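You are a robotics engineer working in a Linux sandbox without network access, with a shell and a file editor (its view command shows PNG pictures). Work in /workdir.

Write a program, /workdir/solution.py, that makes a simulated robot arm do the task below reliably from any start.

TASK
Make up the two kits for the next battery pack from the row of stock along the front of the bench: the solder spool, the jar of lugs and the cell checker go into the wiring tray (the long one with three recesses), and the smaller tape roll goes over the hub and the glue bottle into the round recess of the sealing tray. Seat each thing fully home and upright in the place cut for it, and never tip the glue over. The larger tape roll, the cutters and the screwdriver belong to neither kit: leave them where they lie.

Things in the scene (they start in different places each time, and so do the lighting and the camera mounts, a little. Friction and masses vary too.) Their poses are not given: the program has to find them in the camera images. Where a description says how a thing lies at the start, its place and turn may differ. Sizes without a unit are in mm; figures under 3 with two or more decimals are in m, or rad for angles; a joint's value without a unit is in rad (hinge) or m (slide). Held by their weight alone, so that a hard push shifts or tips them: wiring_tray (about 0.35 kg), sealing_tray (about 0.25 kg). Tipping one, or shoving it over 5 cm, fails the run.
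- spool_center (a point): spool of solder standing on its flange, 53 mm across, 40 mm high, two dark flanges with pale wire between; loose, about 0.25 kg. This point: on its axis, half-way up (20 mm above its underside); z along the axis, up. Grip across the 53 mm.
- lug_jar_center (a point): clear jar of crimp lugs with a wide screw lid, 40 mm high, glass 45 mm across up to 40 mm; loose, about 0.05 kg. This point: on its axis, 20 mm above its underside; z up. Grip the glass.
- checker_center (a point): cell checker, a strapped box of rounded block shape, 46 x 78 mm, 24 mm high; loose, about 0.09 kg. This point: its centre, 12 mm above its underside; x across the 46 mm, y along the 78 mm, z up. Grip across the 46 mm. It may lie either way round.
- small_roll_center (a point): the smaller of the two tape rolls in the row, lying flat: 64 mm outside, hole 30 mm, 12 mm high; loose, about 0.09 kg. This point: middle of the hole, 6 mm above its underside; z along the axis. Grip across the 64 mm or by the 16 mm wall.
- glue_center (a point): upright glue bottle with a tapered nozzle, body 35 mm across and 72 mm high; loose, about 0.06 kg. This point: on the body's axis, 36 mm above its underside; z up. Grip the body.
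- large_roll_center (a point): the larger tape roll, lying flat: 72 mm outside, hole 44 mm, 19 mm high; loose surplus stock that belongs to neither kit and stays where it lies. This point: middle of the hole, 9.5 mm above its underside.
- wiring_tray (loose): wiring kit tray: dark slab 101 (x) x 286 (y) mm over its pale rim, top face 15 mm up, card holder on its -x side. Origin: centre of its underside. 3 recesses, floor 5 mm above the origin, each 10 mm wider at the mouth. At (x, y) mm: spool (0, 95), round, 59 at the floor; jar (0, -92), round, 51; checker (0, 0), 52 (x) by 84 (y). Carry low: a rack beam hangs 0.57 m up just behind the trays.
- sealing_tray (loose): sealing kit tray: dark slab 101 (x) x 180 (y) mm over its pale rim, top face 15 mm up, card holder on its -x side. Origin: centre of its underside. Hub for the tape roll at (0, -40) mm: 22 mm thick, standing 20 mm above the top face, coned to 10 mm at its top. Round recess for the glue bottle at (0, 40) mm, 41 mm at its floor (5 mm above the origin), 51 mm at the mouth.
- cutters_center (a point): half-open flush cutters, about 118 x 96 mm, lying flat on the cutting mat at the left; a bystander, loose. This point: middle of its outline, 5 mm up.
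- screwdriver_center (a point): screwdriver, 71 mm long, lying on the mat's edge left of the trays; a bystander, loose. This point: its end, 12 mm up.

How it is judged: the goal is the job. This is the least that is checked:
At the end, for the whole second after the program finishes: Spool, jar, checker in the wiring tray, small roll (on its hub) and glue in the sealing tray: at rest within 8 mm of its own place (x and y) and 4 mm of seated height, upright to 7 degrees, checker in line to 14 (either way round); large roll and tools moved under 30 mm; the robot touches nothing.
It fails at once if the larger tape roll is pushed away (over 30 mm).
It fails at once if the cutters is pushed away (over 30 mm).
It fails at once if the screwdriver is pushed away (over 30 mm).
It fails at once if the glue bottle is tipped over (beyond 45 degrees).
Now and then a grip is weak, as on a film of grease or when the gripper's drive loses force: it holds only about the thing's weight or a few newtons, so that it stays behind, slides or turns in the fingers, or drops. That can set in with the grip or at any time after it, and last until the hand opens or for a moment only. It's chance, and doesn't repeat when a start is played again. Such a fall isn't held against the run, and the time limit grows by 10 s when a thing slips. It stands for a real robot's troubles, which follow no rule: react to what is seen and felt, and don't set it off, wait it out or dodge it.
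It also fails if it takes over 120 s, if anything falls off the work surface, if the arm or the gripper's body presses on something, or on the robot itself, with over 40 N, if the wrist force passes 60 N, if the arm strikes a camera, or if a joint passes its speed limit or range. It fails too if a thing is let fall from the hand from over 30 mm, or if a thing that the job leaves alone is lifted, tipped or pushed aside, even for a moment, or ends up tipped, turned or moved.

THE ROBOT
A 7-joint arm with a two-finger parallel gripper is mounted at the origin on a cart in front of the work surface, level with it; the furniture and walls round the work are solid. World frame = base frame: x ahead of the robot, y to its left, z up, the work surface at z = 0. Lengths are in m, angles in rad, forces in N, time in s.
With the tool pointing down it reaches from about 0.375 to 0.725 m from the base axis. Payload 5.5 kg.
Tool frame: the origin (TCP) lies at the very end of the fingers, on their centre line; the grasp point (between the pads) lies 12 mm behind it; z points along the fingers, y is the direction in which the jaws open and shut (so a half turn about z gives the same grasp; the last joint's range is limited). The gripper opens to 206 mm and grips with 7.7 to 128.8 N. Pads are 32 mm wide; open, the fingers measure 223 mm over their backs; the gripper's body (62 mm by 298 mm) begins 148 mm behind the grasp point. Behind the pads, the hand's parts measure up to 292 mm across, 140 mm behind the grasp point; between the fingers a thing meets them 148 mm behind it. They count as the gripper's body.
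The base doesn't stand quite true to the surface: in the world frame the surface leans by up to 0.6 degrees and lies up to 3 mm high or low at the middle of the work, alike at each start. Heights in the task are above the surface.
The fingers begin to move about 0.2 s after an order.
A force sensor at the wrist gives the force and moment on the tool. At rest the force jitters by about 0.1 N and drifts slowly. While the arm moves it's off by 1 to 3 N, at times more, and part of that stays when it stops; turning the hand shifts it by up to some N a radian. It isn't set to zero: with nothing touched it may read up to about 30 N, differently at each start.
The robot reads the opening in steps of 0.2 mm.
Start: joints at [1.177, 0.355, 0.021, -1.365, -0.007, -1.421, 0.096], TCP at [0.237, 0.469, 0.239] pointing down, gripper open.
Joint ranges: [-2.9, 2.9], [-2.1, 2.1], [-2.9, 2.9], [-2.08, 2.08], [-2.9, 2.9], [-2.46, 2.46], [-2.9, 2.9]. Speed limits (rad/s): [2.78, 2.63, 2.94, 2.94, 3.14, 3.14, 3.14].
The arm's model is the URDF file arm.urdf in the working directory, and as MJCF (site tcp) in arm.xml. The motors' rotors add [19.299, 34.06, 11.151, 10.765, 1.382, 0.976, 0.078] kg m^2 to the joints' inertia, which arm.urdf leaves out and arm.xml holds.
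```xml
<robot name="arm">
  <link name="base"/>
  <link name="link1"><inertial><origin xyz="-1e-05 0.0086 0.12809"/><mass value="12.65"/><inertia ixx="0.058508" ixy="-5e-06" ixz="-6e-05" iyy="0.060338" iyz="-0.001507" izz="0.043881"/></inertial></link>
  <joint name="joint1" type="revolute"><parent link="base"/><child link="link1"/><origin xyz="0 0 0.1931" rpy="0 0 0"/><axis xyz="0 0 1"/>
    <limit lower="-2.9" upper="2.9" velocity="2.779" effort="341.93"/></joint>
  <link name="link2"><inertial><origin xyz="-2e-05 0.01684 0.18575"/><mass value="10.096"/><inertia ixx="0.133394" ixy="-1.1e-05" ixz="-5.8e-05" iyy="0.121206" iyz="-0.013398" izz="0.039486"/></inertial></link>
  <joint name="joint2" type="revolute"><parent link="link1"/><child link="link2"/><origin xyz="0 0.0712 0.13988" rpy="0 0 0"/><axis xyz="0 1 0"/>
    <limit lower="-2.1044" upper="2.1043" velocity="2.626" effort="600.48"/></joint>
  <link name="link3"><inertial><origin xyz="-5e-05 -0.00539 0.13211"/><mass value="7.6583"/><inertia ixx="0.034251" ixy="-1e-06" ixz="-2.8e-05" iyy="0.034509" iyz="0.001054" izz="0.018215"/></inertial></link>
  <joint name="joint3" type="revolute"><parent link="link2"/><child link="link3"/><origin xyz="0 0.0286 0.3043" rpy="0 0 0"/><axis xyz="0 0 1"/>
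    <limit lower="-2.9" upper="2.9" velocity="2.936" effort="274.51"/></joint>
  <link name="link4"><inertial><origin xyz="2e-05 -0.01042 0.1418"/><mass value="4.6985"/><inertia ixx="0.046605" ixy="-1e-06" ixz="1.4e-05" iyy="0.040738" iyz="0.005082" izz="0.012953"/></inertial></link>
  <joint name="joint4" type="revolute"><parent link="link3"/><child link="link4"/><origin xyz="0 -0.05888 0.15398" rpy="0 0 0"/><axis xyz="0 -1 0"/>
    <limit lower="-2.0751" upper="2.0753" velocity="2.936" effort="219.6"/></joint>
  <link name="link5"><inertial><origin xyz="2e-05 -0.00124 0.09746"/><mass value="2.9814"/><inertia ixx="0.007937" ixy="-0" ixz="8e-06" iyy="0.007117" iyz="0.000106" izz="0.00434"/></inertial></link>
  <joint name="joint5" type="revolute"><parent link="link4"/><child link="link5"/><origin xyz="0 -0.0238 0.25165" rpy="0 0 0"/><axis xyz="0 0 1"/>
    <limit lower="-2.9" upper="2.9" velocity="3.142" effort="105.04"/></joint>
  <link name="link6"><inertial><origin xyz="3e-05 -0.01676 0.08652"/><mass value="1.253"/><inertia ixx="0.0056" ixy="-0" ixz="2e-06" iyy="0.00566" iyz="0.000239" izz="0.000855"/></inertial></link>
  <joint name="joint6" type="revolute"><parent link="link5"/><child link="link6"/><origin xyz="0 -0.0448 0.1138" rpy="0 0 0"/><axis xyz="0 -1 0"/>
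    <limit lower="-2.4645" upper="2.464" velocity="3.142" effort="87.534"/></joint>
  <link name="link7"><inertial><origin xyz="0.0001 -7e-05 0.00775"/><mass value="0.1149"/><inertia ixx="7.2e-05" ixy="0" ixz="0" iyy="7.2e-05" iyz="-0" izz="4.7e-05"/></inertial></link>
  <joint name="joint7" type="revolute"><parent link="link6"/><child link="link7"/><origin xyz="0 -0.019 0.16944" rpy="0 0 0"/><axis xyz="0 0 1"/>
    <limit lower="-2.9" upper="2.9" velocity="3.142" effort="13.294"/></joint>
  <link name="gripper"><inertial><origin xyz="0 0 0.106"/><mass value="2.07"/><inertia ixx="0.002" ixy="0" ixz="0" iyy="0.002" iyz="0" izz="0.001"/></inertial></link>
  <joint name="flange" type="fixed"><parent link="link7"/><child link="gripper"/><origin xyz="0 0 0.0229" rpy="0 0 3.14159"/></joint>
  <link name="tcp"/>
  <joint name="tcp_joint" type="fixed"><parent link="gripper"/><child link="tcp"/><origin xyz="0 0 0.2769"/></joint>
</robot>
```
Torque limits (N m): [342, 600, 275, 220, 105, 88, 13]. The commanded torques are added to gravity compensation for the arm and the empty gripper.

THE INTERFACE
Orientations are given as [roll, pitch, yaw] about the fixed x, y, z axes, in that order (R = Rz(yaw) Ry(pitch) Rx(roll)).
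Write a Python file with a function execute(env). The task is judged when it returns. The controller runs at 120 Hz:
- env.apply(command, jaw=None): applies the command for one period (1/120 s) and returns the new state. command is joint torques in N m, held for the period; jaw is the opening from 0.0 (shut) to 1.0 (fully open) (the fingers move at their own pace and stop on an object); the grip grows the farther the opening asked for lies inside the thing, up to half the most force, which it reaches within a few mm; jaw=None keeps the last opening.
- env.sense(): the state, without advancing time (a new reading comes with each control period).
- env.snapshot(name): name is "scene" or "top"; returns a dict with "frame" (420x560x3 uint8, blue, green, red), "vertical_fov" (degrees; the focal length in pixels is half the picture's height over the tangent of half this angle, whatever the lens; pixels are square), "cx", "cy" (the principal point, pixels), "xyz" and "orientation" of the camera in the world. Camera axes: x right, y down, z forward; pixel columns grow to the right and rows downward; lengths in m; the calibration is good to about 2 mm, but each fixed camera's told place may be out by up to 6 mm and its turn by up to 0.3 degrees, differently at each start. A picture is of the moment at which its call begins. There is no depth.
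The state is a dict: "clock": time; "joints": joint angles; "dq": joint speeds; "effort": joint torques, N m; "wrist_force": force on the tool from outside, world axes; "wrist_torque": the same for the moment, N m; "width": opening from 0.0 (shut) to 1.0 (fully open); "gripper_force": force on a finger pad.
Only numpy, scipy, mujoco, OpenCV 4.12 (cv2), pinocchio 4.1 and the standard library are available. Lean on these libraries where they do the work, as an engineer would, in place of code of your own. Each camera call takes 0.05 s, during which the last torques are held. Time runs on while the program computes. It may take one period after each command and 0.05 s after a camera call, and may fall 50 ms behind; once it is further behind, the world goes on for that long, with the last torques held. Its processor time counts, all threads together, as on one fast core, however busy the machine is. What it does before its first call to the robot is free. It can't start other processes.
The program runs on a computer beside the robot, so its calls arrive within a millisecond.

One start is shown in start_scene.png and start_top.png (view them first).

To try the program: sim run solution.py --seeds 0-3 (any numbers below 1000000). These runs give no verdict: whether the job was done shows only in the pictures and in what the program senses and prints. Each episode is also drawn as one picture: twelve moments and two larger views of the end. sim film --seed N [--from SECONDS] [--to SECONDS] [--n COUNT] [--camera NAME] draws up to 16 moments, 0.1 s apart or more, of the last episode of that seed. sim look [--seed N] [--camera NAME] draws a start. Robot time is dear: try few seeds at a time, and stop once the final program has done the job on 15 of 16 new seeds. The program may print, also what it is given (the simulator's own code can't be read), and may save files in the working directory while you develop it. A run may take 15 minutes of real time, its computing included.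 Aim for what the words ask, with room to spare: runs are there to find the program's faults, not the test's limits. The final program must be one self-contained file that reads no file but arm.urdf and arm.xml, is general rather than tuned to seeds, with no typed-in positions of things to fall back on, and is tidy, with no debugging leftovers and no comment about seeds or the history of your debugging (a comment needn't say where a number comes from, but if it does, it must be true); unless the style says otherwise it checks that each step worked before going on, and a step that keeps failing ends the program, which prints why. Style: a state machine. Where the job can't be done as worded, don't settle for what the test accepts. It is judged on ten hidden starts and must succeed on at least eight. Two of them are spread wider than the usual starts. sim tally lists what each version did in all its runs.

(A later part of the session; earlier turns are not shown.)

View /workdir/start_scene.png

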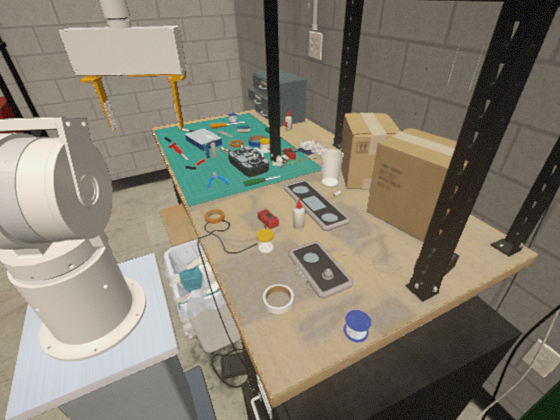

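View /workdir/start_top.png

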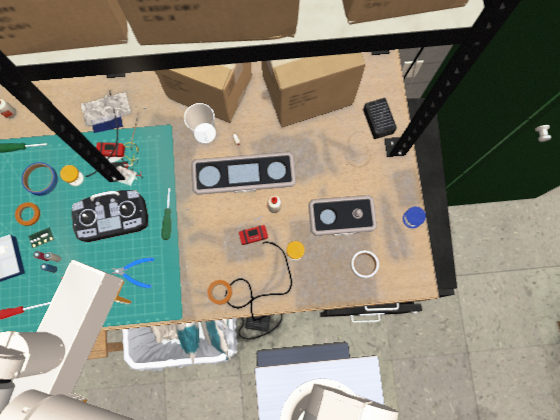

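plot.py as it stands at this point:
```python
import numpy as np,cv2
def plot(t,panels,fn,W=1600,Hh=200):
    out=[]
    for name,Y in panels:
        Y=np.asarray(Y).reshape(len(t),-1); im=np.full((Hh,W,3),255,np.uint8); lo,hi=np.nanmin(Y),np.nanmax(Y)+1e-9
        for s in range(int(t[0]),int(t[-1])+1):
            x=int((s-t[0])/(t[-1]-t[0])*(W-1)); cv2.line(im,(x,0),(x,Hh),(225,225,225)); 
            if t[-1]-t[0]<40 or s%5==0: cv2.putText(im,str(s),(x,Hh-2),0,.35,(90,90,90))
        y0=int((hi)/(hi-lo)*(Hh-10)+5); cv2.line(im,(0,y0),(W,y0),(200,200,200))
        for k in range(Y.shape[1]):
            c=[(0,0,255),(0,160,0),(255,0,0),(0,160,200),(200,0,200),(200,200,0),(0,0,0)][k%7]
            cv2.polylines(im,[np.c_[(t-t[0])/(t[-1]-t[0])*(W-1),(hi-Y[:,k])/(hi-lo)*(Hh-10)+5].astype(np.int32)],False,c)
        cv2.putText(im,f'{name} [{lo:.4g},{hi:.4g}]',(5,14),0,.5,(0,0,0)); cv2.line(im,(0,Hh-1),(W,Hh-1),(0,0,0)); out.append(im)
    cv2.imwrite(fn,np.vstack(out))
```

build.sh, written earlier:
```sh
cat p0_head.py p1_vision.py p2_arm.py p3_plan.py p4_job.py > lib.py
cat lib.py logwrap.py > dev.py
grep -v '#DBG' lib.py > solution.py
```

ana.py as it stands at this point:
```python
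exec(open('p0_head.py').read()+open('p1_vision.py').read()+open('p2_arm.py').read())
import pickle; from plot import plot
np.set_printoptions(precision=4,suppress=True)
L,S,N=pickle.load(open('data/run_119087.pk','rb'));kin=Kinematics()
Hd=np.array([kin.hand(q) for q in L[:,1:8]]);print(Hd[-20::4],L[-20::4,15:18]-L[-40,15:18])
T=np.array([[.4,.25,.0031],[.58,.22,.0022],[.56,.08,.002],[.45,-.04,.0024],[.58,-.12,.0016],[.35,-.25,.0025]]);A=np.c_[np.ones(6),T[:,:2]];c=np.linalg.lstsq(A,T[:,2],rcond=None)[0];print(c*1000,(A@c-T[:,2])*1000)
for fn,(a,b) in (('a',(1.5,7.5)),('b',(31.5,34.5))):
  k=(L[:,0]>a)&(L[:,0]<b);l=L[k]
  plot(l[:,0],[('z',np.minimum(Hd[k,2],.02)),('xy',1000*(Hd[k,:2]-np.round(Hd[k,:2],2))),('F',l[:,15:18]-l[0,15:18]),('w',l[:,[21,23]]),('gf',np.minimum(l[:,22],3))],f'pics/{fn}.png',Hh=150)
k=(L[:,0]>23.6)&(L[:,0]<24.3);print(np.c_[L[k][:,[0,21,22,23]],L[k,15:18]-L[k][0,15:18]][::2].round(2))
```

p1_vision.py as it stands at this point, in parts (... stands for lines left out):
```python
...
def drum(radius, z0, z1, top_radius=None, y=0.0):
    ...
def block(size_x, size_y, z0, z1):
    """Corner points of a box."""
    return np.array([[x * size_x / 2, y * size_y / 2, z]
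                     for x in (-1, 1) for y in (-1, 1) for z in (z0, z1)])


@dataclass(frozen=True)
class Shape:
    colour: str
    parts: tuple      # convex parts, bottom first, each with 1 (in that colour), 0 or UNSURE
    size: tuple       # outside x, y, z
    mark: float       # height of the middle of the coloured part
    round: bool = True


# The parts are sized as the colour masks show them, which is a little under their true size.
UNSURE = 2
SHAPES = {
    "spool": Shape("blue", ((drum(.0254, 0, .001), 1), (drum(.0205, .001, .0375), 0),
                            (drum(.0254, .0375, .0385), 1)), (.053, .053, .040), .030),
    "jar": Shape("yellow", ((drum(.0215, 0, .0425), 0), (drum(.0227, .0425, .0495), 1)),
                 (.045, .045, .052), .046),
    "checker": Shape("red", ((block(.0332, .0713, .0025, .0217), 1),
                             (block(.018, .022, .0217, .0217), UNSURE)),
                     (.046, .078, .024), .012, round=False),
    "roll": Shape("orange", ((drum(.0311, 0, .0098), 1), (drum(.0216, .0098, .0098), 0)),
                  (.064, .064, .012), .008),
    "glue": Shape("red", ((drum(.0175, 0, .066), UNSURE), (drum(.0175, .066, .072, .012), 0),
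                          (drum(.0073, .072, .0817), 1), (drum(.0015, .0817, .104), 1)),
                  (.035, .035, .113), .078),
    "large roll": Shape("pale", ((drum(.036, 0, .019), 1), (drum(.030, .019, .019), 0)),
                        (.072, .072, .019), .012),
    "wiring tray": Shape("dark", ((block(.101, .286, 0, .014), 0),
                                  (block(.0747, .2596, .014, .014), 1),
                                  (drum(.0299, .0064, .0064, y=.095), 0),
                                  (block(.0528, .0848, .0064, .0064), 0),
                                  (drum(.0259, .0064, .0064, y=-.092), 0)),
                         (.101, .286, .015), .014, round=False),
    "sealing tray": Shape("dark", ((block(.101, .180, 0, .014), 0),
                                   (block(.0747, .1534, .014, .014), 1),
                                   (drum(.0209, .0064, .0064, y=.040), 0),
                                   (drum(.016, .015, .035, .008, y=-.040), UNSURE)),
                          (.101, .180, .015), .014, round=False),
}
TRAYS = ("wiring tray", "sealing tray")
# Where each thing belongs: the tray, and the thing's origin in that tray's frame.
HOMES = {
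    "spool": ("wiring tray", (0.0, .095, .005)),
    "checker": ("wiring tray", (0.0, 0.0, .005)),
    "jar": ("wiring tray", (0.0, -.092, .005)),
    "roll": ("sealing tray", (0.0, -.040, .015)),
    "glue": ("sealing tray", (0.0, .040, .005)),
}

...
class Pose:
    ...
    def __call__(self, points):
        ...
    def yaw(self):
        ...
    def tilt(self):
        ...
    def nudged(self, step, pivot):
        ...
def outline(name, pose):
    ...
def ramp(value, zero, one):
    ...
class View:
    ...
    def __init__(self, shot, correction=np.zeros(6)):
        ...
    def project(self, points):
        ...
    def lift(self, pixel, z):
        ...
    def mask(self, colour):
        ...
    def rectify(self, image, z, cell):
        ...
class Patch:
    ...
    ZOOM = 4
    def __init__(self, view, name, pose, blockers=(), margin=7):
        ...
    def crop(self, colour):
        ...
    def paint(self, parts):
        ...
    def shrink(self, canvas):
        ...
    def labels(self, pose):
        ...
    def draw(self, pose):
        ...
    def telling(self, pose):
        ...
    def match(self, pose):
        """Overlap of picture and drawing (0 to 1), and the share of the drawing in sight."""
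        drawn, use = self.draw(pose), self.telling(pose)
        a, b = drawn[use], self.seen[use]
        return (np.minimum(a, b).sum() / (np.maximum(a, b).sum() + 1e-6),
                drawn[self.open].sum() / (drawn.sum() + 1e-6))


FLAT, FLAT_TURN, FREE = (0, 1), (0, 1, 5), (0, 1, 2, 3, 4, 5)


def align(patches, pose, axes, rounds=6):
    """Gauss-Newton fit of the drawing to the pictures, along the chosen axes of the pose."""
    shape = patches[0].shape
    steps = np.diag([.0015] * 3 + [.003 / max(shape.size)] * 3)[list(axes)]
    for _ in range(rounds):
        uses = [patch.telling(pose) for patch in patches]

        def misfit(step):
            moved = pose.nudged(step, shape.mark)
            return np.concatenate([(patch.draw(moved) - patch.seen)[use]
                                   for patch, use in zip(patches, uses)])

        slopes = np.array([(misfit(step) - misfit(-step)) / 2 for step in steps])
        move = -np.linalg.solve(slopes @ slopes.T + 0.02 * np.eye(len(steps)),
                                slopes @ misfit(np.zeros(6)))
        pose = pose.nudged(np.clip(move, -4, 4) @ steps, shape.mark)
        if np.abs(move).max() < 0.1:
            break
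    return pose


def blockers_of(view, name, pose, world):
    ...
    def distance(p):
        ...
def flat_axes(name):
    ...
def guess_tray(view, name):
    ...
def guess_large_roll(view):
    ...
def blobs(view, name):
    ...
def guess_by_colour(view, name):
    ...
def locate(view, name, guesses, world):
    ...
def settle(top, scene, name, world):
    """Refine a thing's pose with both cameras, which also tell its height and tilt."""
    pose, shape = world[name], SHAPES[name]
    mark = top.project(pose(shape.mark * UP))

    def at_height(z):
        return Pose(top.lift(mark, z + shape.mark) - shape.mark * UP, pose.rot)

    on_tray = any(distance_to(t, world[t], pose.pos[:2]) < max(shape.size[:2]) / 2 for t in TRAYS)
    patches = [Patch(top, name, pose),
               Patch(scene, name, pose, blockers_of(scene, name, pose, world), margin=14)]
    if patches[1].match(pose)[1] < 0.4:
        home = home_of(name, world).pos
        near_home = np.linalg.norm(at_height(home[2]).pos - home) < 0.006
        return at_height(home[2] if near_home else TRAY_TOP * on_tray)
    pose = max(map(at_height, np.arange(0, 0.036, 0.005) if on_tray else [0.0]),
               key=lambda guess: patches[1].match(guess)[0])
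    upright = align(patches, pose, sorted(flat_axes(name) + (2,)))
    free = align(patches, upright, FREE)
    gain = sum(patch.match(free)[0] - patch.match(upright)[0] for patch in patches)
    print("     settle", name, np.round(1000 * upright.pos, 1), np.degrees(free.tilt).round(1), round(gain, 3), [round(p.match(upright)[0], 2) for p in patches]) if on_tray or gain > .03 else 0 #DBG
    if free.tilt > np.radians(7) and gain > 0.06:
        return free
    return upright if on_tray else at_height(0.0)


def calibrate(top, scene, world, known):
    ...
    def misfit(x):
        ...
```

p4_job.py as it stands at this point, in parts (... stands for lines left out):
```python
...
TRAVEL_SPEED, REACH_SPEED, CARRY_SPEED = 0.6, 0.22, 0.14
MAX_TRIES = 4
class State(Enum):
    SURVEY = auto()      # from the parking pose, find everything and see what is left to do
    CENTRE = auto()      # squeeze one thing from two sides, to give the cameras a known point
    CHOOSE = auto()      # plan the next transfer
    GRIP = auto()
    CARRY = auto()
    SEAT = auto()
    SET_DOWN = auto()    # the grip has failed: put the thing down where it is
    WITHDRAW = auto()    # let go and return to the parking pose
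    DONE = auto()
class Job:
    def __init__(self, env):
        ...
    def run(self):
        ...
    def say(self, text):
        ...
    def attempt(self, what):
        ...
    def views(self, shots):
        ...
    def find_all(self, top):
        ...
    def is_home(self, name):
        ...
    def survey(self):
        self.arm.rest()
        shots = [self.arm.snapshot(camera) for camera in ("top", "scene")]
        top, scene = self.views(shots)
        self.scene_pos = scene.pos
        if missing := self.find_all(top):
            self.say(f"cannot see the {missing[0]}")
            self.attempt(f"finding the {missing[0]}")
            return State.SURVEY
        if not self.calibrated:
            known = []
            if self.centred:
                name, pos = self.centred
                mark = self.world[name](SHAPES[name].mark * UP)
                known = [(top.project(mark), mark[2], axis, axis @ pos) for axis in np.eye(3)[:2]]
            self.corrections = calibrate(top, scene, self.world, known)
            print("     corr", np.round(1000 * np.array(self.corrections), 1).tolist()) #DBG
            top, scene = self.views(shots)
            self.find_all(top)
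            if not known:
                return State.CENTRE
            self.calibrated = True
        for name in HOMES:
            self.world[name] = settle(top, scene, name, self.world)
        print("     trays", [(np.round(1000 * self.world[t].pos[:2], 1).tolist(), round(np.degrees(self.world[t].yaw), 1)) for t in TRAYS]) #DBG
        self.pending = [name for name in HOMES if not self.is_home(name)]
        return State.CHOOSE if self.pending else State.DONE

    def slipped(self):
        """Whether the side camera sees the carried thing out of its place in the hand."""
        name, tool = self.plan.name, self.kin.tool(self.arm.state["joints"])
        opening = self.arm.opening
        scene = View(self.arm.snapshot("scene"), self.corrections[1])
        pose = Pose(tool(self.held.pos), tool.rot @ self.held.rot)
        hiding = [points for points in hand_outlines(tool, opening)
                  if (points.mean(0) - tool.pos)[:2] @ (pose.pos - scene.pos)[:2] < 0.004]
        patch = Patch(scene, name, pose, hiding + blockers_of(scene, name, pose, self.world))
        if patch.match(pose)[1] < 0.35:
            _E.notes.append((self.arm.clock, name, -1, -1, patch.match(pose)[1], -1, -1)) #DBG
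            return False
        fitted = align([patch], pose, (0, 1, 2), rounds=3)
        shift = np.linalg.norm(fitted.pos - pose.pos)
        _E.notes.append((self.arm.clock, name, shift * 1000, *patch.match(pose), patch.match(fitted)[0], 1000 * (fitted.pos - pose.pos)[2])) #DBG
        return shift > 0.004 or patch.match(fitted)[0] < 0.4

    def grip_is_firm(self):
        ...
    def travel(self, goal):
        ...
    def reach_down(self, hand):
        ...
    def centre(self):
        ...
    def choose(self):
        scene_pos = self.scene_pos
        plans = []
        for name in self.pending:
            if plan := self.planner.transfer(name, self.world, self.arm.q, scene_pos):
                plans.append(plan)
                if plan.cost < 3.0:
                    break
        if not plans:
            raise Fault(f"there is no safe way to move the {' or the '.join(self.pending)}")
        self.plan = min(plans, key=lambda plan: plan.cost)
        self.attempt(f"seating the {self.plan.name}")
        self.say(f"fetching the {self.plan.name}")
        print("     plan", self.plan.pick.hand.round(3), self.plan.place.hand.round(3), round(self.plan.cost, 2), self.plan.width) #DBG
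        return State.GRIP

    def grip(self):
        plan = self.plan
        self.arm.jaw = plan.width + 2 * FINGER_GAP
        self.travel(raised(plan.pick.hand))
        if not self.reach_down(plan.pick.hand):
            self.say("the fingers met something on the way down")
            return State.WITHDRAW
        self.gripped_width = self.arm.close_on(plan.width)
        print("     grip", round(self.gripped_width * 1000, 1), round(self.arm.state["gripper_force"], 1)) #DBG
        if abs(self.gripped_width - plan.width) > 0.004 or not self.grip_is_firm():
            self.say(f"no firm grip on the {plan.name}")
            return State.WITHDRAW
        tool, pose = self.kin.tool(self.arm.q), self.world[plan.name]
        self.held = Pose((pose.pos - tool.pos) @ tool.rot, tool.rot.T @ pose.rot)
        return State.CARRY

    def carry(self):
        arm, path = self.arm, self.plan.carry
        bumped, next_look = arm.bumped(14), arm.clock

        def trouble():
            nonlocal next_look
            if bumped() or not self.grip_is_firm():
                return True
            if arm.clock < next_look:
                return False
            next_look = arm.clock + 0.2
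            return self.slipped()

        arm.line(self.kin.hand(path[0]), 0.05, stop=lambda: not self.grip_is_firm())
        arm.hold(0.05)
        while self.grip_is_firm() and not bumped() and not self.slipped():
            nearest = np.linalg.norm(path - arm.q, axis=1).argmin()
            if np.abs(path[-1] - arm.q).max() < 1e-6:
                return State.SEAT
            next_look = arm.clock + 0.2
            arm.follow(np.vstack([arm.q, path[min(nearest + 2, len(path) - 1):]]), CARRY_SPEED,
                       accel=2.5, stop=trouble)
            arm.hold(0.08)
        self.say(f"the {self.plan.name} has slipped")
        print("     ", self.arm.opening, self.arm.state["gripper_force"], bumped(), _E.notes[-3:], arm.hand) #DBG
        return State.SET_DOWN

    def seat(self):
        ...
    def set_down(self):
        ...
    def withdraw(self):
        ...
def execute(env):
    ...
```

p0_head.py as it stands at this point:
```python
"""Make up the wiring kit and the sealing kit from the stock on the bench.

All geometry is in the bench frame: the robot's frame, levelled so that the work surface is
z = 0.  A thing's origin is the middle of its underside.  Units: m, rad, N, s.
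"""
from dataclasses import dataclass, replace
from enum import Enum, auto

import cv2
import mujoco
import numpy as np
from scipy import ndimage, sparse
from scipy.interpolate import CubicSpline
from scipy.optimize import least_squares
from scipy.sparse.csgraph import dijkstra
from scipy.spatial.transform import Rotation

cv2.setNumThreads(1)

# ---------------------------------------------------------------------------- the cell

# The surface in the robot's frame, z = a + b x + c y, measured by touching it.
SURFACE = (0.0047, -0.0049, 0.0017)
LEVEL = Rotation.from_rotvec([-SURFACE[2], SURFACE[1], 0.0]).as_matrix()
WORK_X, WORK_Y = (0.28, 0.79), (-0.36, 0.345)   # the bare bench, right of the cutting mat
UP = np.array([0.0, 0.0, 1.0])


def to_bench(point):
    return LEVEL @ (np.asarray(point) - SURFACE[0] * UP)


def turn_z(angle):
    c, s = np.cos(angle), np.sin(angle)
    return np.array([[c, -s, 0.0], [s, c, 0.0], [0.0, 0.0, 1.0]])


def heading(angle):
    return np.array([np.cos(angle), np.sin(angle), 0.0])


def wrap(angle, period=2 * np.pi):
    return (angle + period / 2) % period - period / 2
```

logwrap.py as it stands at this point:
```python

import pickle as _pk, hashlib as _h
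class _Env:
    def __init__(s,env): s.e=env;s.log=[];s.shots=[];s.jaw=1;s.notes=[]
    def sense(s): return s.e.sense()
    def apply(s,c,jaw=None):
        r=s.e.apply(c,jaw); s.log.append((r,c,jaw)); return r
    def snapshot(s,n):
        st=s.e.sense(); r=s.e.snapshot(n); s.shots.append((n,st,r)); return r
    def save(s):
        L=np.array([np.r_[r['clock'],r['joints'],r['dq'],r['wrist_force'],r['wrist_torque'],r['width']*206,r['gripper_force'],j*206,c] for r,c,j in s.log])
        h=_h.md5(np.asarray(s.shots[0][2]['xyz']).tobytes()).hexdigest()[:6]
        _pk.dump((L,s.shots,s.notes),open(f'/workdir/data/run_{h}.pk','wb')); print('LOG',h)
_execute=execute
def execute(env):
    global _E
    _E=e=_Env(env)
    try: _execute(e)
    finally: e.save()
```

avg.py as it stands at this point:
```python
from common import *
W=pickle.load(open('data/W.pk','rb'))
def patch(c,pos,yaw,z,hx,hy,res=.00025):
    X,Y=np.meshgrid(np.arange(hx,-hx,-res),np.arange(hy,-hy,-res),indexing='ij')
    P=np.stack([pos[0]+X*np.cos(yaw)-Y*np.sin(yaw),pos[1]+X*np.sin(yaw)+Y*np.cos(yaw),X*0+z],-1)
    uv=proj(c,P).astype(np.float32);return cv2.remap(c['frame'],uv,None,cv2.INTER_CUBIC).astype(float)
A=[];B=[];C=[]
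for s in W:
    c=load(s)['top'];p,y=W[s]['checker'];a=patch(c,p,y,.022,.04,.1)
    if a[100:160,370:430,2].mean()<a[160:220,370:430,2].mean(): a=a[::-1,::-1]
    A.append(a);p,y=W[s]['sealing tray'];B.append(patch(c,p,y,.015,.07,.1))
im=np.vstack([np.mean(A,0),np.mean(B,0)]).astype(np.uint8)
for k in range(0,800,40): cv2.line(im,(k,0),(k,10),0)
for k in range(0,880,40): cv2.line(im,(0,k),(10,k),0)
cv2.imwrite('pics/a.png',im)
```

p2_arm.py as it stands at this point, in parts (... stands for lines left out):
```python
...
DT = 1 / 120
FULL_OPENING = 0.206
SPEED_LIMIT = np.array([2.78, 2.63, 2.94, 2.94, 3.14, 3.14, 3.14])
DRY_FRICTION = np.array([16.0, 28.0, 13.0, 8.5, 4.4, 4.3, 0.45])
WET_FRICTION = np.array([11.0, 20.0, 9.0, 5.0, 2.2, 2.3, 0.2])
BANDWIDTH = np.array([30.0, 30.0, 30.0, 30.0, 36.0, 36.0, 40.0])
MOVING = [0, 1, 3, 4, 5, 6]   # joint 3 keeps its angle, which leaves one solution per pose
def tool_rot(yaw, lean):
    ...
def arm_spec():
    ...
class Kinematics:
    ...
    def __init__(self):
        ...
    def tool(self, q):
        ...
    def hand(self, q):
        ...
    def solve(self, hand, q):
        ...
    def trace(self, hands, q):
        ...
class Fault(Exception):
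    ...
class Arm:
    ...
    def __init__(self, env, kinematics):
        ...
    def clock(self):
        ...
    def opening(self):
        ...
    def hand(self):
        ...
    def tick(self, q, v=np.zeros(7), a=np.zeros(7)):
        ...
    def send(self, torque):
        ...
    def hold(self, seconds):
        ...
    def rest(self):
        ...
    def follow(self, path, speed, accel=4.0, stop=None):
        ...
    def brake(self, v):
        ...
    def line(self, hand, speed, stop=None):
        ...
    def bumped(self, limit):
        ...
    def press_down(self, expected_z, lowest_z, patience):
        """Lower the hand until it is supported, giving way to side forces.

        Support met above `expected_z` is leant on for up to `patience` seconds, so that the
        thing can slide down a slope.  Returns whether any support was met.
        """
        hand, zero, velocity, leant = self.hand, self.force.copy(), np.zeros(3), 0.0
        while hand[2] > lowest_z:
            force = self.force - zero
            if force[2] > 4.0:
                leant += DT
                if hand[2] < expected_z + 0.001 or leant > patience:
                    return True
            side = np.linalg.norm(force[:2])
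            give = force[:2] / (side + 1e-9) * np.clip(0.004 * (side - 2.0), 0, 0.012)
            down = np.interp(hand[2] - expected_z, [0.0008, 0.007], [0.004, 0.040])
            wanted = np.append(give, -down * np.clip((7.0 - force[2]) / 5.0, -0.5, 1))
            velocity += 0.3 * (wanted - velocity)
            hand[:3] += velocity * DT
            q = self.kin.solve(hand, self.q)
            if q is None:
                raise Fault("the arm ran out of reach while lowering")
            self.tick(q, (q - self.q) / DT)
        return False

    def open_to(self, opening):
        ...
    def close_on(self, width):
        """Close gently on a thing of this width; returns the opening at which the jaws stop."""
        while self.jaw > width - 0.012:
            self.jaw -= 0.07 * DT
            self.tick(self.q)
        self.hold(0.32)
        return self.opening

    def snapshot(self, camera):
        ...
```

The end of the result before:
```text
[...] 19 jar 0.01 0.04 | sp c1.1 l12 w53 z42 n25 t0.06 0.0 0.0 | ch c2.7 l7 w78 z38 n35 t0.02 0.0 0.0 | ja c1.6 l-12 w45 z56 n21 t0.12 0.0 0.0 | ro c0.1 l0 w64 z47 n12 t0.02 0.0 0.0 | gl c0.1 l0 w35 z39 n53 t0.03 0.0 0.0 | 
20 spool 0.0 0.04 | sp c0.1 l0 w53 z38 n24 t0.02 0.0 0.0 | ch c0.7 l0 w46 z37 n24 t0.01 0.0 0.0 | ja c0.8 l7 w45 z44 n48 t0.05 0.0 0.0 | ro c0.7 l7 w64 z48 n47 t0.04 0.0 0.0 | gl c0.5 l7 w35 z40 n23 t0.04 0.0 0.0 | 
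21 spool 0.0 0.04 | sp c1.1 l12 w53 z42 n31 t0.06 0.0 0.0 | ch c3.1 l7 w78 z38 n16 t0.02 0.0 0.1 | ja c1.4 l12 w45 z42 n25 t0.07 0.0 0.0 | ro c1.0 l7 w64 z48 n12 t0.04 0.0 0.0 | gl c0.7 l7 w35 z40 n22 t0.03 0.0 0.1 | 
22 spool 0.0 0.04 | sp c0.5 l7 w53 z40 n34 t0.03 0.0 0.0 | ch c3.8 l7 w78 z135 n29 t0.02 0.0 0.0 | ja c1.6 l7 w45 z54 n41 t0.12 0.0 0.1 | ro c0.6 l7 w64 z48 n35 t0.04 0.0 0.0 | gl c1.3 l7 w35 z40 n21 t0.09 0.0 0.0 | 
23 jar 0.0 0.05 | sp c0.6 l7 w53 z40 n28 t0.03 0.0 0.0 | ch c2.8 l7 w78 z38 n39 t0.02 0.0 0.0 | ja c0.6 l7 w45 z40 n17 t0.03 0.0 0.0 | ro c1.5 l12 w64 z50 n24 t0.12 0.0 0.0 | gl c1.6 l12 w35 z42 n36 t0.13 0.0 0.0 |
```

```bash
cd /workdir; python3 - <<'E'
s=open('p1_vision.py').read()
a='''    "spool": ("wiring tray", (0.0, .095, .005)),\n''';b='''    "checker": ("wiring tray", (0.0, 0.0, .005)),\n'''
s=s.replace(a+b,b+a);open('p1_vision.py','w').write(s)
E
sh build.sh; time sim run dev.py --seeds 0
```

```text
seed 0: ran (43.06 s, 1.78 s of it while the program computed)
  peaks (forces smoothed over 0.04 s; joint_speed as a share of its limit): {'wrist_N': 22.62, 'joint_speed': 0.65}
  printed:
         corr [[-1.1, -0.2, 1.3, -0.2, 0.7, -0.4], [1.1, 0.2, -1.9, -3.1, -0.7, -0.2]]
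       0.1 s  centring the spool to check the cameras
         corr [[-1.9, 0.3, 1.4, 0.1, 1.4, -0.3], [-0.1, 1.3, -2.0, -3.2, -0.4, 0.3]]
         trays [([673.7, 164.3], np.float64(-6.9)), ([677.2, -82.9], np.float64(5.1))]
      10.5 s  fetching the spool
         plan [ 0.446 -0.129  0.017  1.047  0.209] [0.687 0.259 0.022 0.349 0.209] 1.11 0.053
         grip 52.3 64.4
      14.7 s  the spool has slipped
          0.05226147859922178 64.39427856355906 False [(14.7083, 'spool', np.float64(7.513319994677813), np.float32(0.9147595), np.float32(0.9134637), np.float32(0.9187592), np.float64(-5.396151986338706))] [ 0.44640721 -0.12862898  0.02732673  1.04719582  0.20943415]
         trays [([673.7, 164.3], np.float64(-6.9)), ([677.2, -82.8], np.float64(5.1))]
      18.4 s  fetching the spool
         plan [ 0.447 -0.129  0.017  1.047  0.209] [0.687 0.259 0.022 0.349 0.209] 1.1 0.053
         grip 52.3 64.4
      22.5 s  the spool has slipped
          0.05275142996108949 20.80452471971512 False [(14.7083, 'spool', np.float64(7.513319994677813), np.float32(0.9147595), np.float32(0.9134637), np.float32(0.9187592), np.float64(-5.396151986338706)), (22.5, 'spool', np.float64(9.84307998438475), np.float32(0.91453767), np.float32(0.91164184), np.float32(0.9193633), np.float64(-7.048404024606126))] [ 0.4465345  -0.12880812  0.02732673  1.04719582  0.20943415]
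         trays [([673.7, 164.4], np.float64(-6.9)), ([677.2, -82.8], np.float64(5.1))]
      25.8 s  fetching the spool
         plan [ 0.447 -0.129  0.017  1.047  0.209] [0.687 0.259 0.022 0.349 0.209] 1.1 0.053
         grip 52.3 64.4
      29.9 s  the spool has slipped
          0.05226147859922178 64.39375287853181 False [(14.7083, 'spool', np.float64(7.513319994677813), np.float32(0.9147595), np.float32(0.9134637), np.float32(0.9187592), np.float64(-5.396151986338706)), (22.5, 'spool', np.float64(9.84307998438475), np.float32(0.91453767), np.float32(0.91164184), np.float32(0.9193633), np.float64(-7.048404024606126)), (29.8917, 'spool', np.float64(4.058343617308306), np.float32(0.9150243), np.float32(0.90887654), np.float32(0.91967624), np.float64(-2.9334872209523546))] [ 0.44651716 -0.129412    0.02732673  1.04719583  0.20943416]
         trays [([673.7, 164.3], np.float64(-6.9)), ([677.2, -82.8], np.float64(5.1))]
      33.6 s  fetching the spool
         plan [ 0.447 -0.13   0.017  1.047  0.209] [0.687 0.259 0.022 0.349 0.209] 1.1 0.053
         grip 52.3 64.4
      37.7 s  the spool has slipped
          0.05226147859922178 64.39427907345816 False [(22.5, 'spool', np.float64(9.84307998438475), np.float32(0.91453767), np.float32(0.91164184), np.float32(0.9193633), np.float64(-7.048404024606126)), (29.8917, 'spool', np.float64(4.058343617308306), np.float32(0.9150243), np.float32(0.90887654), np.float32(0.91967624), np.float64(-2.9334872209523546)), (37.725, 'spool', np.float64(8.036506434727377), np.float32(0.9189123), np.float32(0.90955126), np.float32(0.9224414), np.float64(-5.8119289212428))] [ 0.44670859 -0.12953507  0.02732673  1.04719583  0.20943417]
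         trays [([673.7, 164.3], np.float64(-6.9)), ([677.2, -82.8], np.float64(5.2))]
      41.4 s  stopped: seating the spool failed 4 times
    LOG 119087
seed 0 drawn, picture: /workdir/pics/film_27_0.png
1 run

real	1m17.801s
user	0m0.028s
sys	0m0.008s
```

```bash
cd /workdir; python3 - <<'E'
s=open('p1_vision.py').read()
s=s.replace('''FLAT, FLAT_TURN, FREE = (0, 1), (0, 1, 5), (0, 1, 2, 3, 4, 5)
''','''# Directions in which a fit may move a pose: rows of (shift, turn).
FREE = np.eye(6)
FLAT, FLAT_TURN, HEIGHT = FREE[[0, 1]], FREE[[0, 1, 5]], FREE[[2]]
''')
s=s.replace("steps = np.diag([.0015] * 3 + [.003 / max(shape.size)] * 3)[list(axes)]","steps = axes * np.repeat([.0015, .003 / max(shape.size)], 3)")
s=s.replace("sorted(flat_axes(name) + (2,))","np.vstack([flat_axes(name), HEIGHT])")
open('p1_vision.py','w').write(s)
s=open('p4_job.py').read()
s=s.replace("fitted = align([patch], pose, (0, 1, 2), rounds=3)","""across_sight = null_space([pose.pos - scene.pos]).T
        fitted = align([patch], pose, np.pad(across_sight, ((0, 0), (0, 3))), rounds=3)""")
s=s.replace("_E.notes[-3:]","_E.notes[-1:]")
open('p4_job.py','w').write(s)
s=open('p0_head.py').read()
s=s.replace("from scipy.optimize","from scipy.linalg import null_space\nfrom scipy.optimize")
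open('p0_head.py','w').write(s)
E
sh build.sh
cat > sig.py <<'E'
from lib import *
import pickle,sys; from plot import plot
h,a,b=sys.argv[1],float(sys.argv[2]),float(sys.argv[3])
L,S,N=pickle.load(open(f'data/run_{h}.pk','rb'));kin=Kinematics()
l=L[(L[:,0]>a)&(L[:,0]<b)];Hd=np.array([kin.hand(q) for q in l[:,1:8]])
plot(l[:,0],[('z',np.minimum(Hd[:,2],.07)),('xy',Hd[:,:2]-Hd[0,:2]),('F',l[:,15:18]-l[0,15:18]),('T',l[:,18:21]-l[0,18:21]),('w',l[:,[21,23]]),('gf',l[:,22])],'pics/a.png',Hh=130)
im=cv2.imread('pics/a.png');r=[]
for n,st,sh in S:
    if n=='scene' and a<st['clock']<b:
        u,v=View(sh).project(kin.tool(st['joints']).pos+[0,0,.015]).astype(int);c=cv2.getRectSubPix(sh['frame'],(70,70),(int(u),int(v)));c=cv2.resize(c,(200,200),interpolation=cv2.INTER_CUBIC);cv2.putText(c,'%.2f'%st['clock'],(2,12),0,.45,(255,255,255));r.append(c)
r=r[-24:];r+=[np.zeros((200,200,3),np.uint8)]*(-len(r)%8)
cv2.imwrite('pics/a.png',np.vstack([im]+[np.hstack(r[i:i+8]) for i in range(0,len(r),8)]))
for n in N:
    if a<n[0]<b: print(n[1],np.array([n[0],*n[2:]]).round(2).tolist())
E
mv sig.py sg.py; python3 sg.py 119087 21 24
python3 - <<'E'
from lib import *
import pickle
W=pickle.load(open('data/W.pk','rb'));kin=Kinematics();pl=Planner(kin)
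q0=np.array([1.177, 0.355, 0.021, -1.365, -0.007, -1.421, 0.096])
for s in (0,3,7):
  w={n:Pose(p,turn_z(y)) for n,(p,y) in W[s].items()};p=pl.transfer('checker',w,q0,np.array([.19,-.6,.58]));print(p.cost,p.pick.cost,p.place.cost,p.pick.hand,p.place.hand)
E
```

View /workdir/pics/a.png

```text
spool [22.5, 9.84, 0.91, 0.91, 0.92, -7.05]
3.184110989397659 0.5850264776861178 0.4874823769900306 [0.4396567  0.11590588 0.01532659 2.96348944 0.20943951] [ 0.67873945  0.16401754  0.02032659 -0.12031181  0.20943951]
1.801578388163615 0.04783563403220649 0.3403896916728637 [0.51251954 0.070572   0.01394991 1.40851207 0.12217305] [ 0.65836106 -0.04157853  0.01894991  0.02060382  0.12217305]
2.8802458935883664 0.5637964778562526 0.3655184798963222 [ 0.46568208 -0.13716932  0.01532659  2.35454367  0.20943951] [ 0.69322009 -0.04702026  0.02032659 -0.06204526  0.20943951]
```

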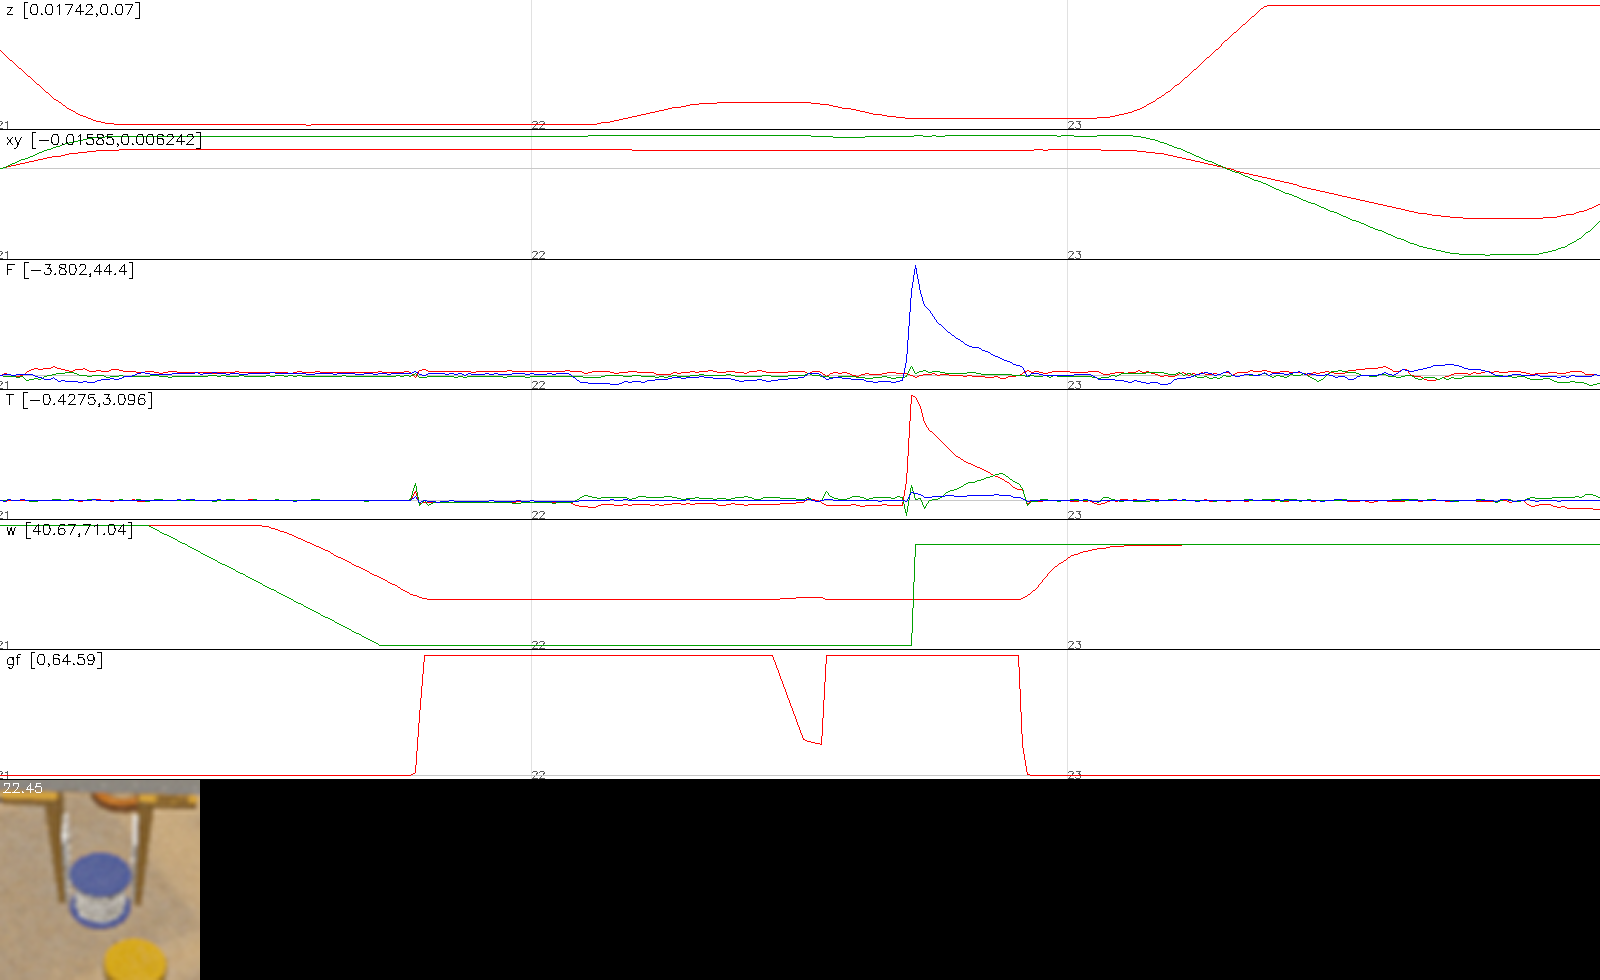

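```bash
cd /workdir; sed -i 's/\[0.0008, 0.007\], \[0.004, 0.040\]/[0.0006, 0.002], [0.004, 0.014]/' p2_arm.py; sed -i 's/plan.cost < 3.0/plan.cost < 4.0/; s/round(np.degrees(self.world\[t\].yaw), 1)/float(np.degrees(self.world[t].yaw).round(1))/' p4_job.py; sh build.sh; time sim run dev.py --seeds 0-1
```

```text
seed 0: ran (41.33 s, 1.38 s of it while the program computed)
  peaks (forces smoothed over 0.04 s; joint_speed as a share of its limit): {'wrist_N': 8.83, 'joint_speed': 0.65}
  printed:
         corr [[-1.1, -0.2, 1.3, -0.2, 0.7, -0.4], [1.1, 0.2, -1.9, -3.1, -0.7, -0.2]]
       0.1 s  centring the spool to check the cameras
         corr [[-1.9, 0.3, 1.3, 0.1, 1.4, -0.4], [-0.0, 1.1, -2.1, -3.0, -0.4, 0.3]]
         trays [([673.7, 164.3], -6.9), ([677.2, -82.9], 5.1)]
      10.4 s  fetching the checker
         plan [0.435 0.116 0.014 2.96  0.122] [ 0.674  0.164  0.019 -0.121  0.122] 3.09 0.078
         grip 73.7 64.4
      14.5 s  no firm grip on the checker
         trays [([673.7, 164.3], -6.9), ([677.2, -82.9], 5.2)]
      17.9 s  fetching the checker
         plan [0.435 0.117 0.014 2.956 0.122] [ 0.674  0.164  0.019 -0.121  0.122] 3.09 0.078
         grip 73.7 64.4
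      21.8 s  no firm grip on the checker
         trays [([673.7, 164.3], -6.9), ([677.2, -82.9], 5.2)]
      25.2 s  fetching the checker
         plan [0.436 0.118 0.014 2.949 0.122] [ 0.674  0.164  0.019 -0.121  0.122] 3.09 0.078
         grip 73.7 64.3
      29.1 s  no firm grip on the checker
         trays [([673.7, 164.3], -6.9), ([677.2, -82.9], 5.1)]
      32.5 s  fetching the checker
         plan [0.436 0.118 0.014 2.94  0.122] [ 0.674  0.164  0.019 -0.121  0.122] 3.09 0.078
         grip 74.0 20.3
      36.4 s  no firm grip on the checker
         trays [([673.7, 164.3], -6.9), ([677.2, -82.9], 5.1)]
      39.8 s  stopped: seating the checker failed 4 times
    LOG 119087
seed 1: ran (36.39 s, 1.41 s of it while the program computed)
  peaks (forces smoothed over 0.04 s; joint_speed as a share of its limit): {'wrist_N': 10.18, 'joint_speed': 0.65}
  printed:
         corr [[1.5, -2.7, 1.4, -2.4, -1.7, 0.5], [-1.5, 2.7, 0.1, -1.0, 0.7, 0.3]]
       0.1 s  centring the spool to check the cameras
         corr [[1.3, -3.1, 0.9, -2.9, -1.6, 0.4], [-1.8, 2.0, -0.2, -1.1, 0.6, 0.4]]
         trays [([656.2, -60.0], 6.1), ([661.7, 214.5], -2.1)]
       9.7 s  fetching the checker
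         plan [ 0.517  0.183  0.014 -1.226  0.122] [ 0.657 -0.06   0.019  0.107  0.122] 1.98 0.078
         grip 73.7 64.4
      13.2 s  no firm grip on the checker
         trays [([656.2, -60.0], 6.1), ([661.7, 214.5], -2.1)]
      16.1 s  fetching the checker
         plan [ 0.517  0.183  0.014 -1.226  0.122] [ 0.657 -0.06   0.019  0.107  0.122] 1.98 0.078
         grip 73.7 64.4
      19.4 s  no firm grip on the checker
         trays [([656.2, -60.0], 6.1), ([661.7, 214.5], -2.1)]
      22.4 s  fetching the checker
         plan [ 0.518  0.183  0.014 -1.222  0.122] [ 0.657 -0.06   0.019  0.107  0.122] 1.98 0.078
         grip 73.7 64.4
      25.7 s  no firm grip on the checker
         trays [([656.2, -60.0], 6.2), ([661.7, 214.5], -2.1)]
      28.6 s  fetching the checker
         plan [ 0.518  0.184  0.014 -1.219  0.122] [ 0.657 -0.06   0.019  0.107  0.122] 1.98 0.078
         grip 73.7 64.4
      32.0 s  no firm grip on the checker
         trays [([656.2, -60.0], 6.1), ([661.7, 214.5], -2.1)]
      34.9 s  stopped: seating the checker failed 4 times
    LOG 44d6b8
seed 0 drawn, picture: /workdir/pics/film_29_0.png
seed 1 drawn, picture: /workdir/pics/film_29_1.png
2 run

real	1m16.282s
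user	0m0.029s
sys	0m0.013s
```

```bash
cd /workdir; sed -i 's/width - 0.012:/width - 0.017:/; s/self.hold(0.32)/self.hold(0.25)/' p2_arm.py; sed -i 's/if abs(self.gripped_width - plan.width) > 0.004 or not self.grip_is_firm():/if not (-0.011 < self.gripped_width - plan.width < 0.003 and self.grip_is_firm()):/' p4_job.py; sh build.sh; time sim run dev.py --seeds 1-2
```

```text
seed 1: stopped at 71.58 s: the program stopped with an error, or used up its computing time (71.58 s, 1.93 s of it while the program computed)
  peaks (forces smoothed over 0.04 s; joint_speed as a share of its limit): {'wrist_N': 8.52, 'joint_speed': 0.65}
  printed:
    Traceback (most recent call last):
      File "/workdir/dev.py", line 1209, in execute
        finally: e.save()
                 ~~~~~~^^
      File "/workdir/dev.py", line 1203, in save
        _pk.dump((L,s.shots,s.notes),open(f'/workdir/data/run_{h}.pk','wb')); print('LOG',h)
        ~~~~~~~~^^^^^^^^^^^^^^^^^^^^^^^^^^^^^^^^^^^^^^^^^^^^^^^^^^^^^^^^^^^^
    OSError: [Errno 27] File too large
         corr [[1.5, -2.7, 1.4, -2.4, -1.7, 0.5], [-1.5, 2.7, 0.1, -1.0, 0.7, 0.3]]
       0.1 s  centring the spool to check the cameras
         corr [[1.4, -3.2, 0.9, -2.9, -1.5, 0.4], [-1.8, 2.0, -0.1, -1.1, 0.6, 0.4]]
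         trays [([656.2, -60.0], 6.2), ([661.7, 214.5], -2.1)]
       9.7 s  fetching the checker
         plan [ 0.517  0.183  0.014 -1.228  0.122] [ 0.657 -0.06   0.019  0.107  0.122] 1.98 0.078
         grip 73.7 64.4
         seat True [ 0.07  0.09 -0.82]
         settle checker [656.3 -60.2   6.8] 4.9 0.015 [np.float32(0.91), np.float32(0.89)]
         trays [([656.2, -59.9], 6.2), ([661.7, 214.5], -2.1)]
         checker [ 0.1 -0.2  1.8] [0.2 0. ]
      21.6 s  fetching the spool
         plan [0.551 0.273 0.017 1.047 0.209] [0.647 0.037 0.022 1.047 0.209] 1.23 0.053
         grip 52.3 64.4
         seat True [ 0.04 -0.23 -0.78]
         settle checker [656.3 -60.1   6.8] 5.0 0.014 [np.float32(0.91), np.float32(0.89)]
         settle spool [646.5  34.2   4.7] 1.2 0.012 [np.float32(0.91), np.float32(0.85)]
         trays [([656.2, -59.9], 6.1), ([661.7, 214.5], -2.1)]
         checker [ 0.1 -0.2  1.8] [0.2 0. ]
         spool [ 0.4 -0.3 -0.3] [0. 0.]
      32.0 s  fetching the jar
         plan [ 0.387 -0.25   0.017 -2.094  0.209] [ 0.669 -0.154  0.022 -0.698  0.209] 1.79 0.045
         grip 44.3 64.4
         seat True [ 0.11 -0.01 -1.06]
         settle checker [656.3 -60.2   6.8] 4.2 0.012 [np.float32(0.91), np.float32(0.89)]
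         settle spool [646.5  34.2   4.7] 1.4 0.015 [np.float32(0.91), np.float32(0.85)]
         settle jar [ 666.3 -151.7    5.4] 2.3 0.005 [np.float32(0.92), np.float32(0.94)]
         trays [([656.3, -60.0], 6.1), ([661.7, 214.5], -2.1)]
         checker [ 0.1 -0.1  1.8] [0.2 0. ]
         spool [ 0.4 -0.3 -0.3] [0. 0.]
         jar [ 0.3 -0.2  0.4] [0. 0.]
      46.2 s  fetching the roll
         plan [ 0.422 -0.05   0.004  1.396  0.122] [0.661 0.175 0.019 0.349 0.122] 0.92 0.064
         grip 61.7 64.4
         seat True [ 0.1   0.02 -0.67]
         settle checker [656.4 -60.2   6.7] 3.0 0.01 [np.float32(0.91), np.float32(0.89)]
         settle spool [646.5  34.2   4.8] 1.5 0.017 [np.float32(0.91), np.float32(0.85)]
         settle jar [ 666.4 -151.6    5.2] 2.3 0.008 [np.float32(0.92), np.float32(0.93)]
         settle roll [660.6 174.8  15. ] 1.9 0.009 [np.float32(0.82), np.float32(0.77)]
         trays [([656.3, -60.0], 6.1), ([661.7, 214.6], -2.2)]
         checker [ 0.1 -0.2  1.7] [0.2 0. ]
         spool [ 0.4 -0.3 -0.2] [0. 0.]
         jar [ 0.3 -0.1  0.2] [0. 0.]
         roll [ 0.4  0.2 -0. ] [0. 0.]
      58.6 s  fetching the glue
         plan [ 0.56  -0.122  0.016  1.047  0.122] [0.666 0.257 0.021 0.698 0.122] 1.49 0.035
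         grip 34.1 64.4
         seat True [ 0.14 -0.04  0.27]
         settle checker [656.5 -60.1   6.6] 4.1 0.016 [np.float32(0.91), np.float32(0.89)]
         settle spool [646.5  34.2   4.8] 1.4 0.019 [np.float32(0.91), np.float32(0.85)]
         settle jar [ 666.3 -151.7    5.4] 2.1 0.003 [np.float32(0.92), np.float32(0.94)]
         settle roll [660.4 174.7  15.2] 3.2 0.018 [np.float32(0.83), np.float32(0.77)]
         settle glue [663.7 254.3   5. ] 4.2 0.026 [np.float32(0.86), np.float32(0.68)]
         trays [([656.3, -60.0], 6.1), ([661.7, 214.6], -2.1)]
         checker [ 0.3 -0.1  1.6] [0.2 0. ]
         spool [ 0.4 -0.3 -0.2] [0. 0.]
         jar [ 0.2 -0.3  0.4] [0. 0.]
         roll [0.2 0.  0.2] [0. 0.]
         glue [ 0.5 -0.3 -0. ] [0. 0.]
      71.4 s  both kits are complete
seed 2: ran (71.09 s, 1.95 s of it while the program computed)
  peaks (forces smoothed over 0.04 s; joint_speed as a share of its limit): {'wrist_N': 11.26, 'joint_speed': 0.65}
  printed:
         corr [[-2.1, 0.0, 0.4, 0.5, 2.7, 0.1], [2.1, -0.0, 0.5, -2.6, -0.0, -1.2]]
       0.1 s  centring the jar to check the cameras
         corr [[-2.3, -0.7, -0.1, -0.2, 2.9, -0.1], [1.9, -1.3, 0.3, -2.7, 0.1, -1.2]]
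         trays [([589.0, 160.2], -5.7), ([560.0, -207.4], -10.2)]
      10.3 s  fetching the checker
         plan [0.452 0.131 0.012 1.902 0.   ] [0.589 0.16  0.017 1.472 0.   ] 0.54 0.046
         grip 35.6 64.4
         seat True [0.08 0.04 4.36]
      18.2 s  the checker did not feel fully home
         settle checker [590.1 160.1   5.9] 3.5 0.014 [np.float32(0.91), np.float32(0.86)]
         trays [([589.0, 160.2], -5.7), ([560.0, -207.4], -10.2)]
         checker [ 1.1 -0.1  0.9] [0.3 0. ]
      20.9 s  fetching the spool
         plan [0.401 0.21  0.014 1.047 0.   ] [0.598 0.255 0.019 1.047 0.   ] 0.1 0.053
         grip 52.3 64.4
         seat True [ 0.01  0.08 -0.77]
         settle checker [590.1 160.1   6. ] 3.0 0.012 [np.float32(0.91), np.float32(0.86)]
         settle spool [598.8 255.2   5.4] 0.8 0.004 [np.float32(0.88), np.float32(0.84)]
         trays [([589.0, 160.2], -5.7), ([560.0, -207.4], -10.2)]
         checker [ 1.1 -0.1  1. ] [0.2 0. ]
         spool [0.4 0.5 0.4] [0. 0.]
      30.3 s  fetching the jar
         plan [ 0.429 -0.017  0.014  1.047  0.   ] [0.58  0.069 0.019 1.047 0.   ] 0.1 0.045
         grip 44.3 64.4
         seat True [ 0.06  0.08 -0.51]
         settle checker [589.8 160.1   6.7] 3.0 0.007 [np.float32(0.91), np.float32(0.85)]
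         settle spool [598.9 255.2   5.3] 0.9 -0.003 [np.float32(0.88), np.float32(0.84)]
         settle jar [580.7  69.    5.1] 1.5 0.005 [np.float32(0.92), np.float32(0.9)]
         trays [([589.0, 160.2], -5.7), ([560.0, -207.4], -10.2)]
         checker [ 0.8 -0.2  1.7] [0.4 0. ]
         spool [0.4 0.4 0.3] [0. 0.]
         jar [0.8 0.3 0.1] [0. 0.]
      40.1 s  fetching the roll
         plan [ 0.423 -0.187  0.002  0.698  0.   ] [ 0.553 -0.247  0.017  0.349  0.   ] 0.33 0.064
         grip 62.2 64.4
         seat True [ 0.08  0.1  -0.65]
         settle checker [589.8 160.    6.8] 2.8 0.009 [np.float32(0.91), np.float32(0.85)]
         settle spool [598.8 255.1   5.4] 0.9 0.001 [np.float32(0.88), np.float32(0.84)]
         settle jar [580.7  68.9   5.2] 1.1 -0.001 [np.float32(0.92), np.float32(0.91)]
         settle roll [ 552.7 -246.9   15.8] 2.5 0.006 [np.float32(0.82), np.float32(0.82)]
         trays [([589.0, 160.2], -5.7), ([560.0, -207.3], -10.3)]
         checker [ 0.7 -0.2  1.8] [0.6 0. ]
         spool [0.4 0.4 0.4] [0. 0.]
         jar [0.7 0.2 0.2] [0. 0.]
         roll [-0.2 -0.2  0.8] [0. 0.]
      51.4 s  fetching the glue
         plan [ 0.374 -0.262  0.014 -1.745  0.   ] [ 0.567 -0.168  0.019 -1.745  0.   ] 0.36 0.035
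         grip 34.9 3.6
      55.0 s  no firm grip on the glue
         settle checker [589.8 160.1   6.7] 2.9 0.01 [np.float32(0.91), np.float32(0.85)]
         settle spool [598.8 255.1   5.4] 1.0 0.003 [np.float32(0.88), np.float32(0.84)]
         settle jar [580.7  68.9   5.3] 2.1 0.007 [np.float32(0.92), np.float32(0.9)]
         settle roll [ 552.7 -246.9   15.7] 2.4 0.009 [np.float32(0.82), np.float32(0.83)]
         trays [([589.0, 160.2], -5.7), ([560.0, -207.3], -10.3)]
         checker [ 0.8 -0.2  1.7] [0.4 0. ]
         spool [0.4 0.4 0.4] [0. 0.]
         jar [0.7 0.2 0.3] [0. 0.]
         roll [-0.1 -0.2  0.7] [0. 0.]
      58.2 s  fetching the glue
         plan [ 0.373 -0.262  0.014 -1.745  0.   ] [ 0.567 -0.168  0.019 -1.745  0.   ] 0.36 0.035
         grip 34.1 64.4
         seat True [ 0.06  0.04 -0.68]
         settle checker [589.8 160.    6.8] 2.7 0.008 [np.float32(0.91), np.float32(0.85)]
         settle spool [598.8 255.2   5.3] 1.0 0.008 [np.float32(0.88), np.float32(0.84)]
         settle jar [580.7  68.9   5.2] 1.7 0.005 [np.float32(0.92), np.float32(0.9)]
         settle roll [ 552.7 -246.8   15.8] 2.6 0.007 [np.float32(0.82), np.float32(0.82)]
         settle glue [ 566.6 -168.     4.6] 1.2 0.013 [np.float32(0.81), np.float32(0.85)]
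         trays [([589.0, 160.2], -5.7), ([560.0, -207.2], -10.3)]
         checker [ 0.8 -0.2  1.8] [0.3 0. ]
         spool [0.4 0.4 0.3] [0. 0.]
         jar [0.8 0.2 0.2] [0. 0.]
         roll [-0.2 -0.3  0.8] [0. 0.]
         glue [-0.5 -0.1 -0.4] [0. 0.]
      69.4 s  both kits are complete
    LOG 14b366
seed 1 drawn, picture: /workdir/pics/film_31_1.png
seed 2 drawn, picture: /workdir/pics/film_31_2.png
2 run

real	2m41.130s
user	0m0.037s
sys	0m0.004s
```

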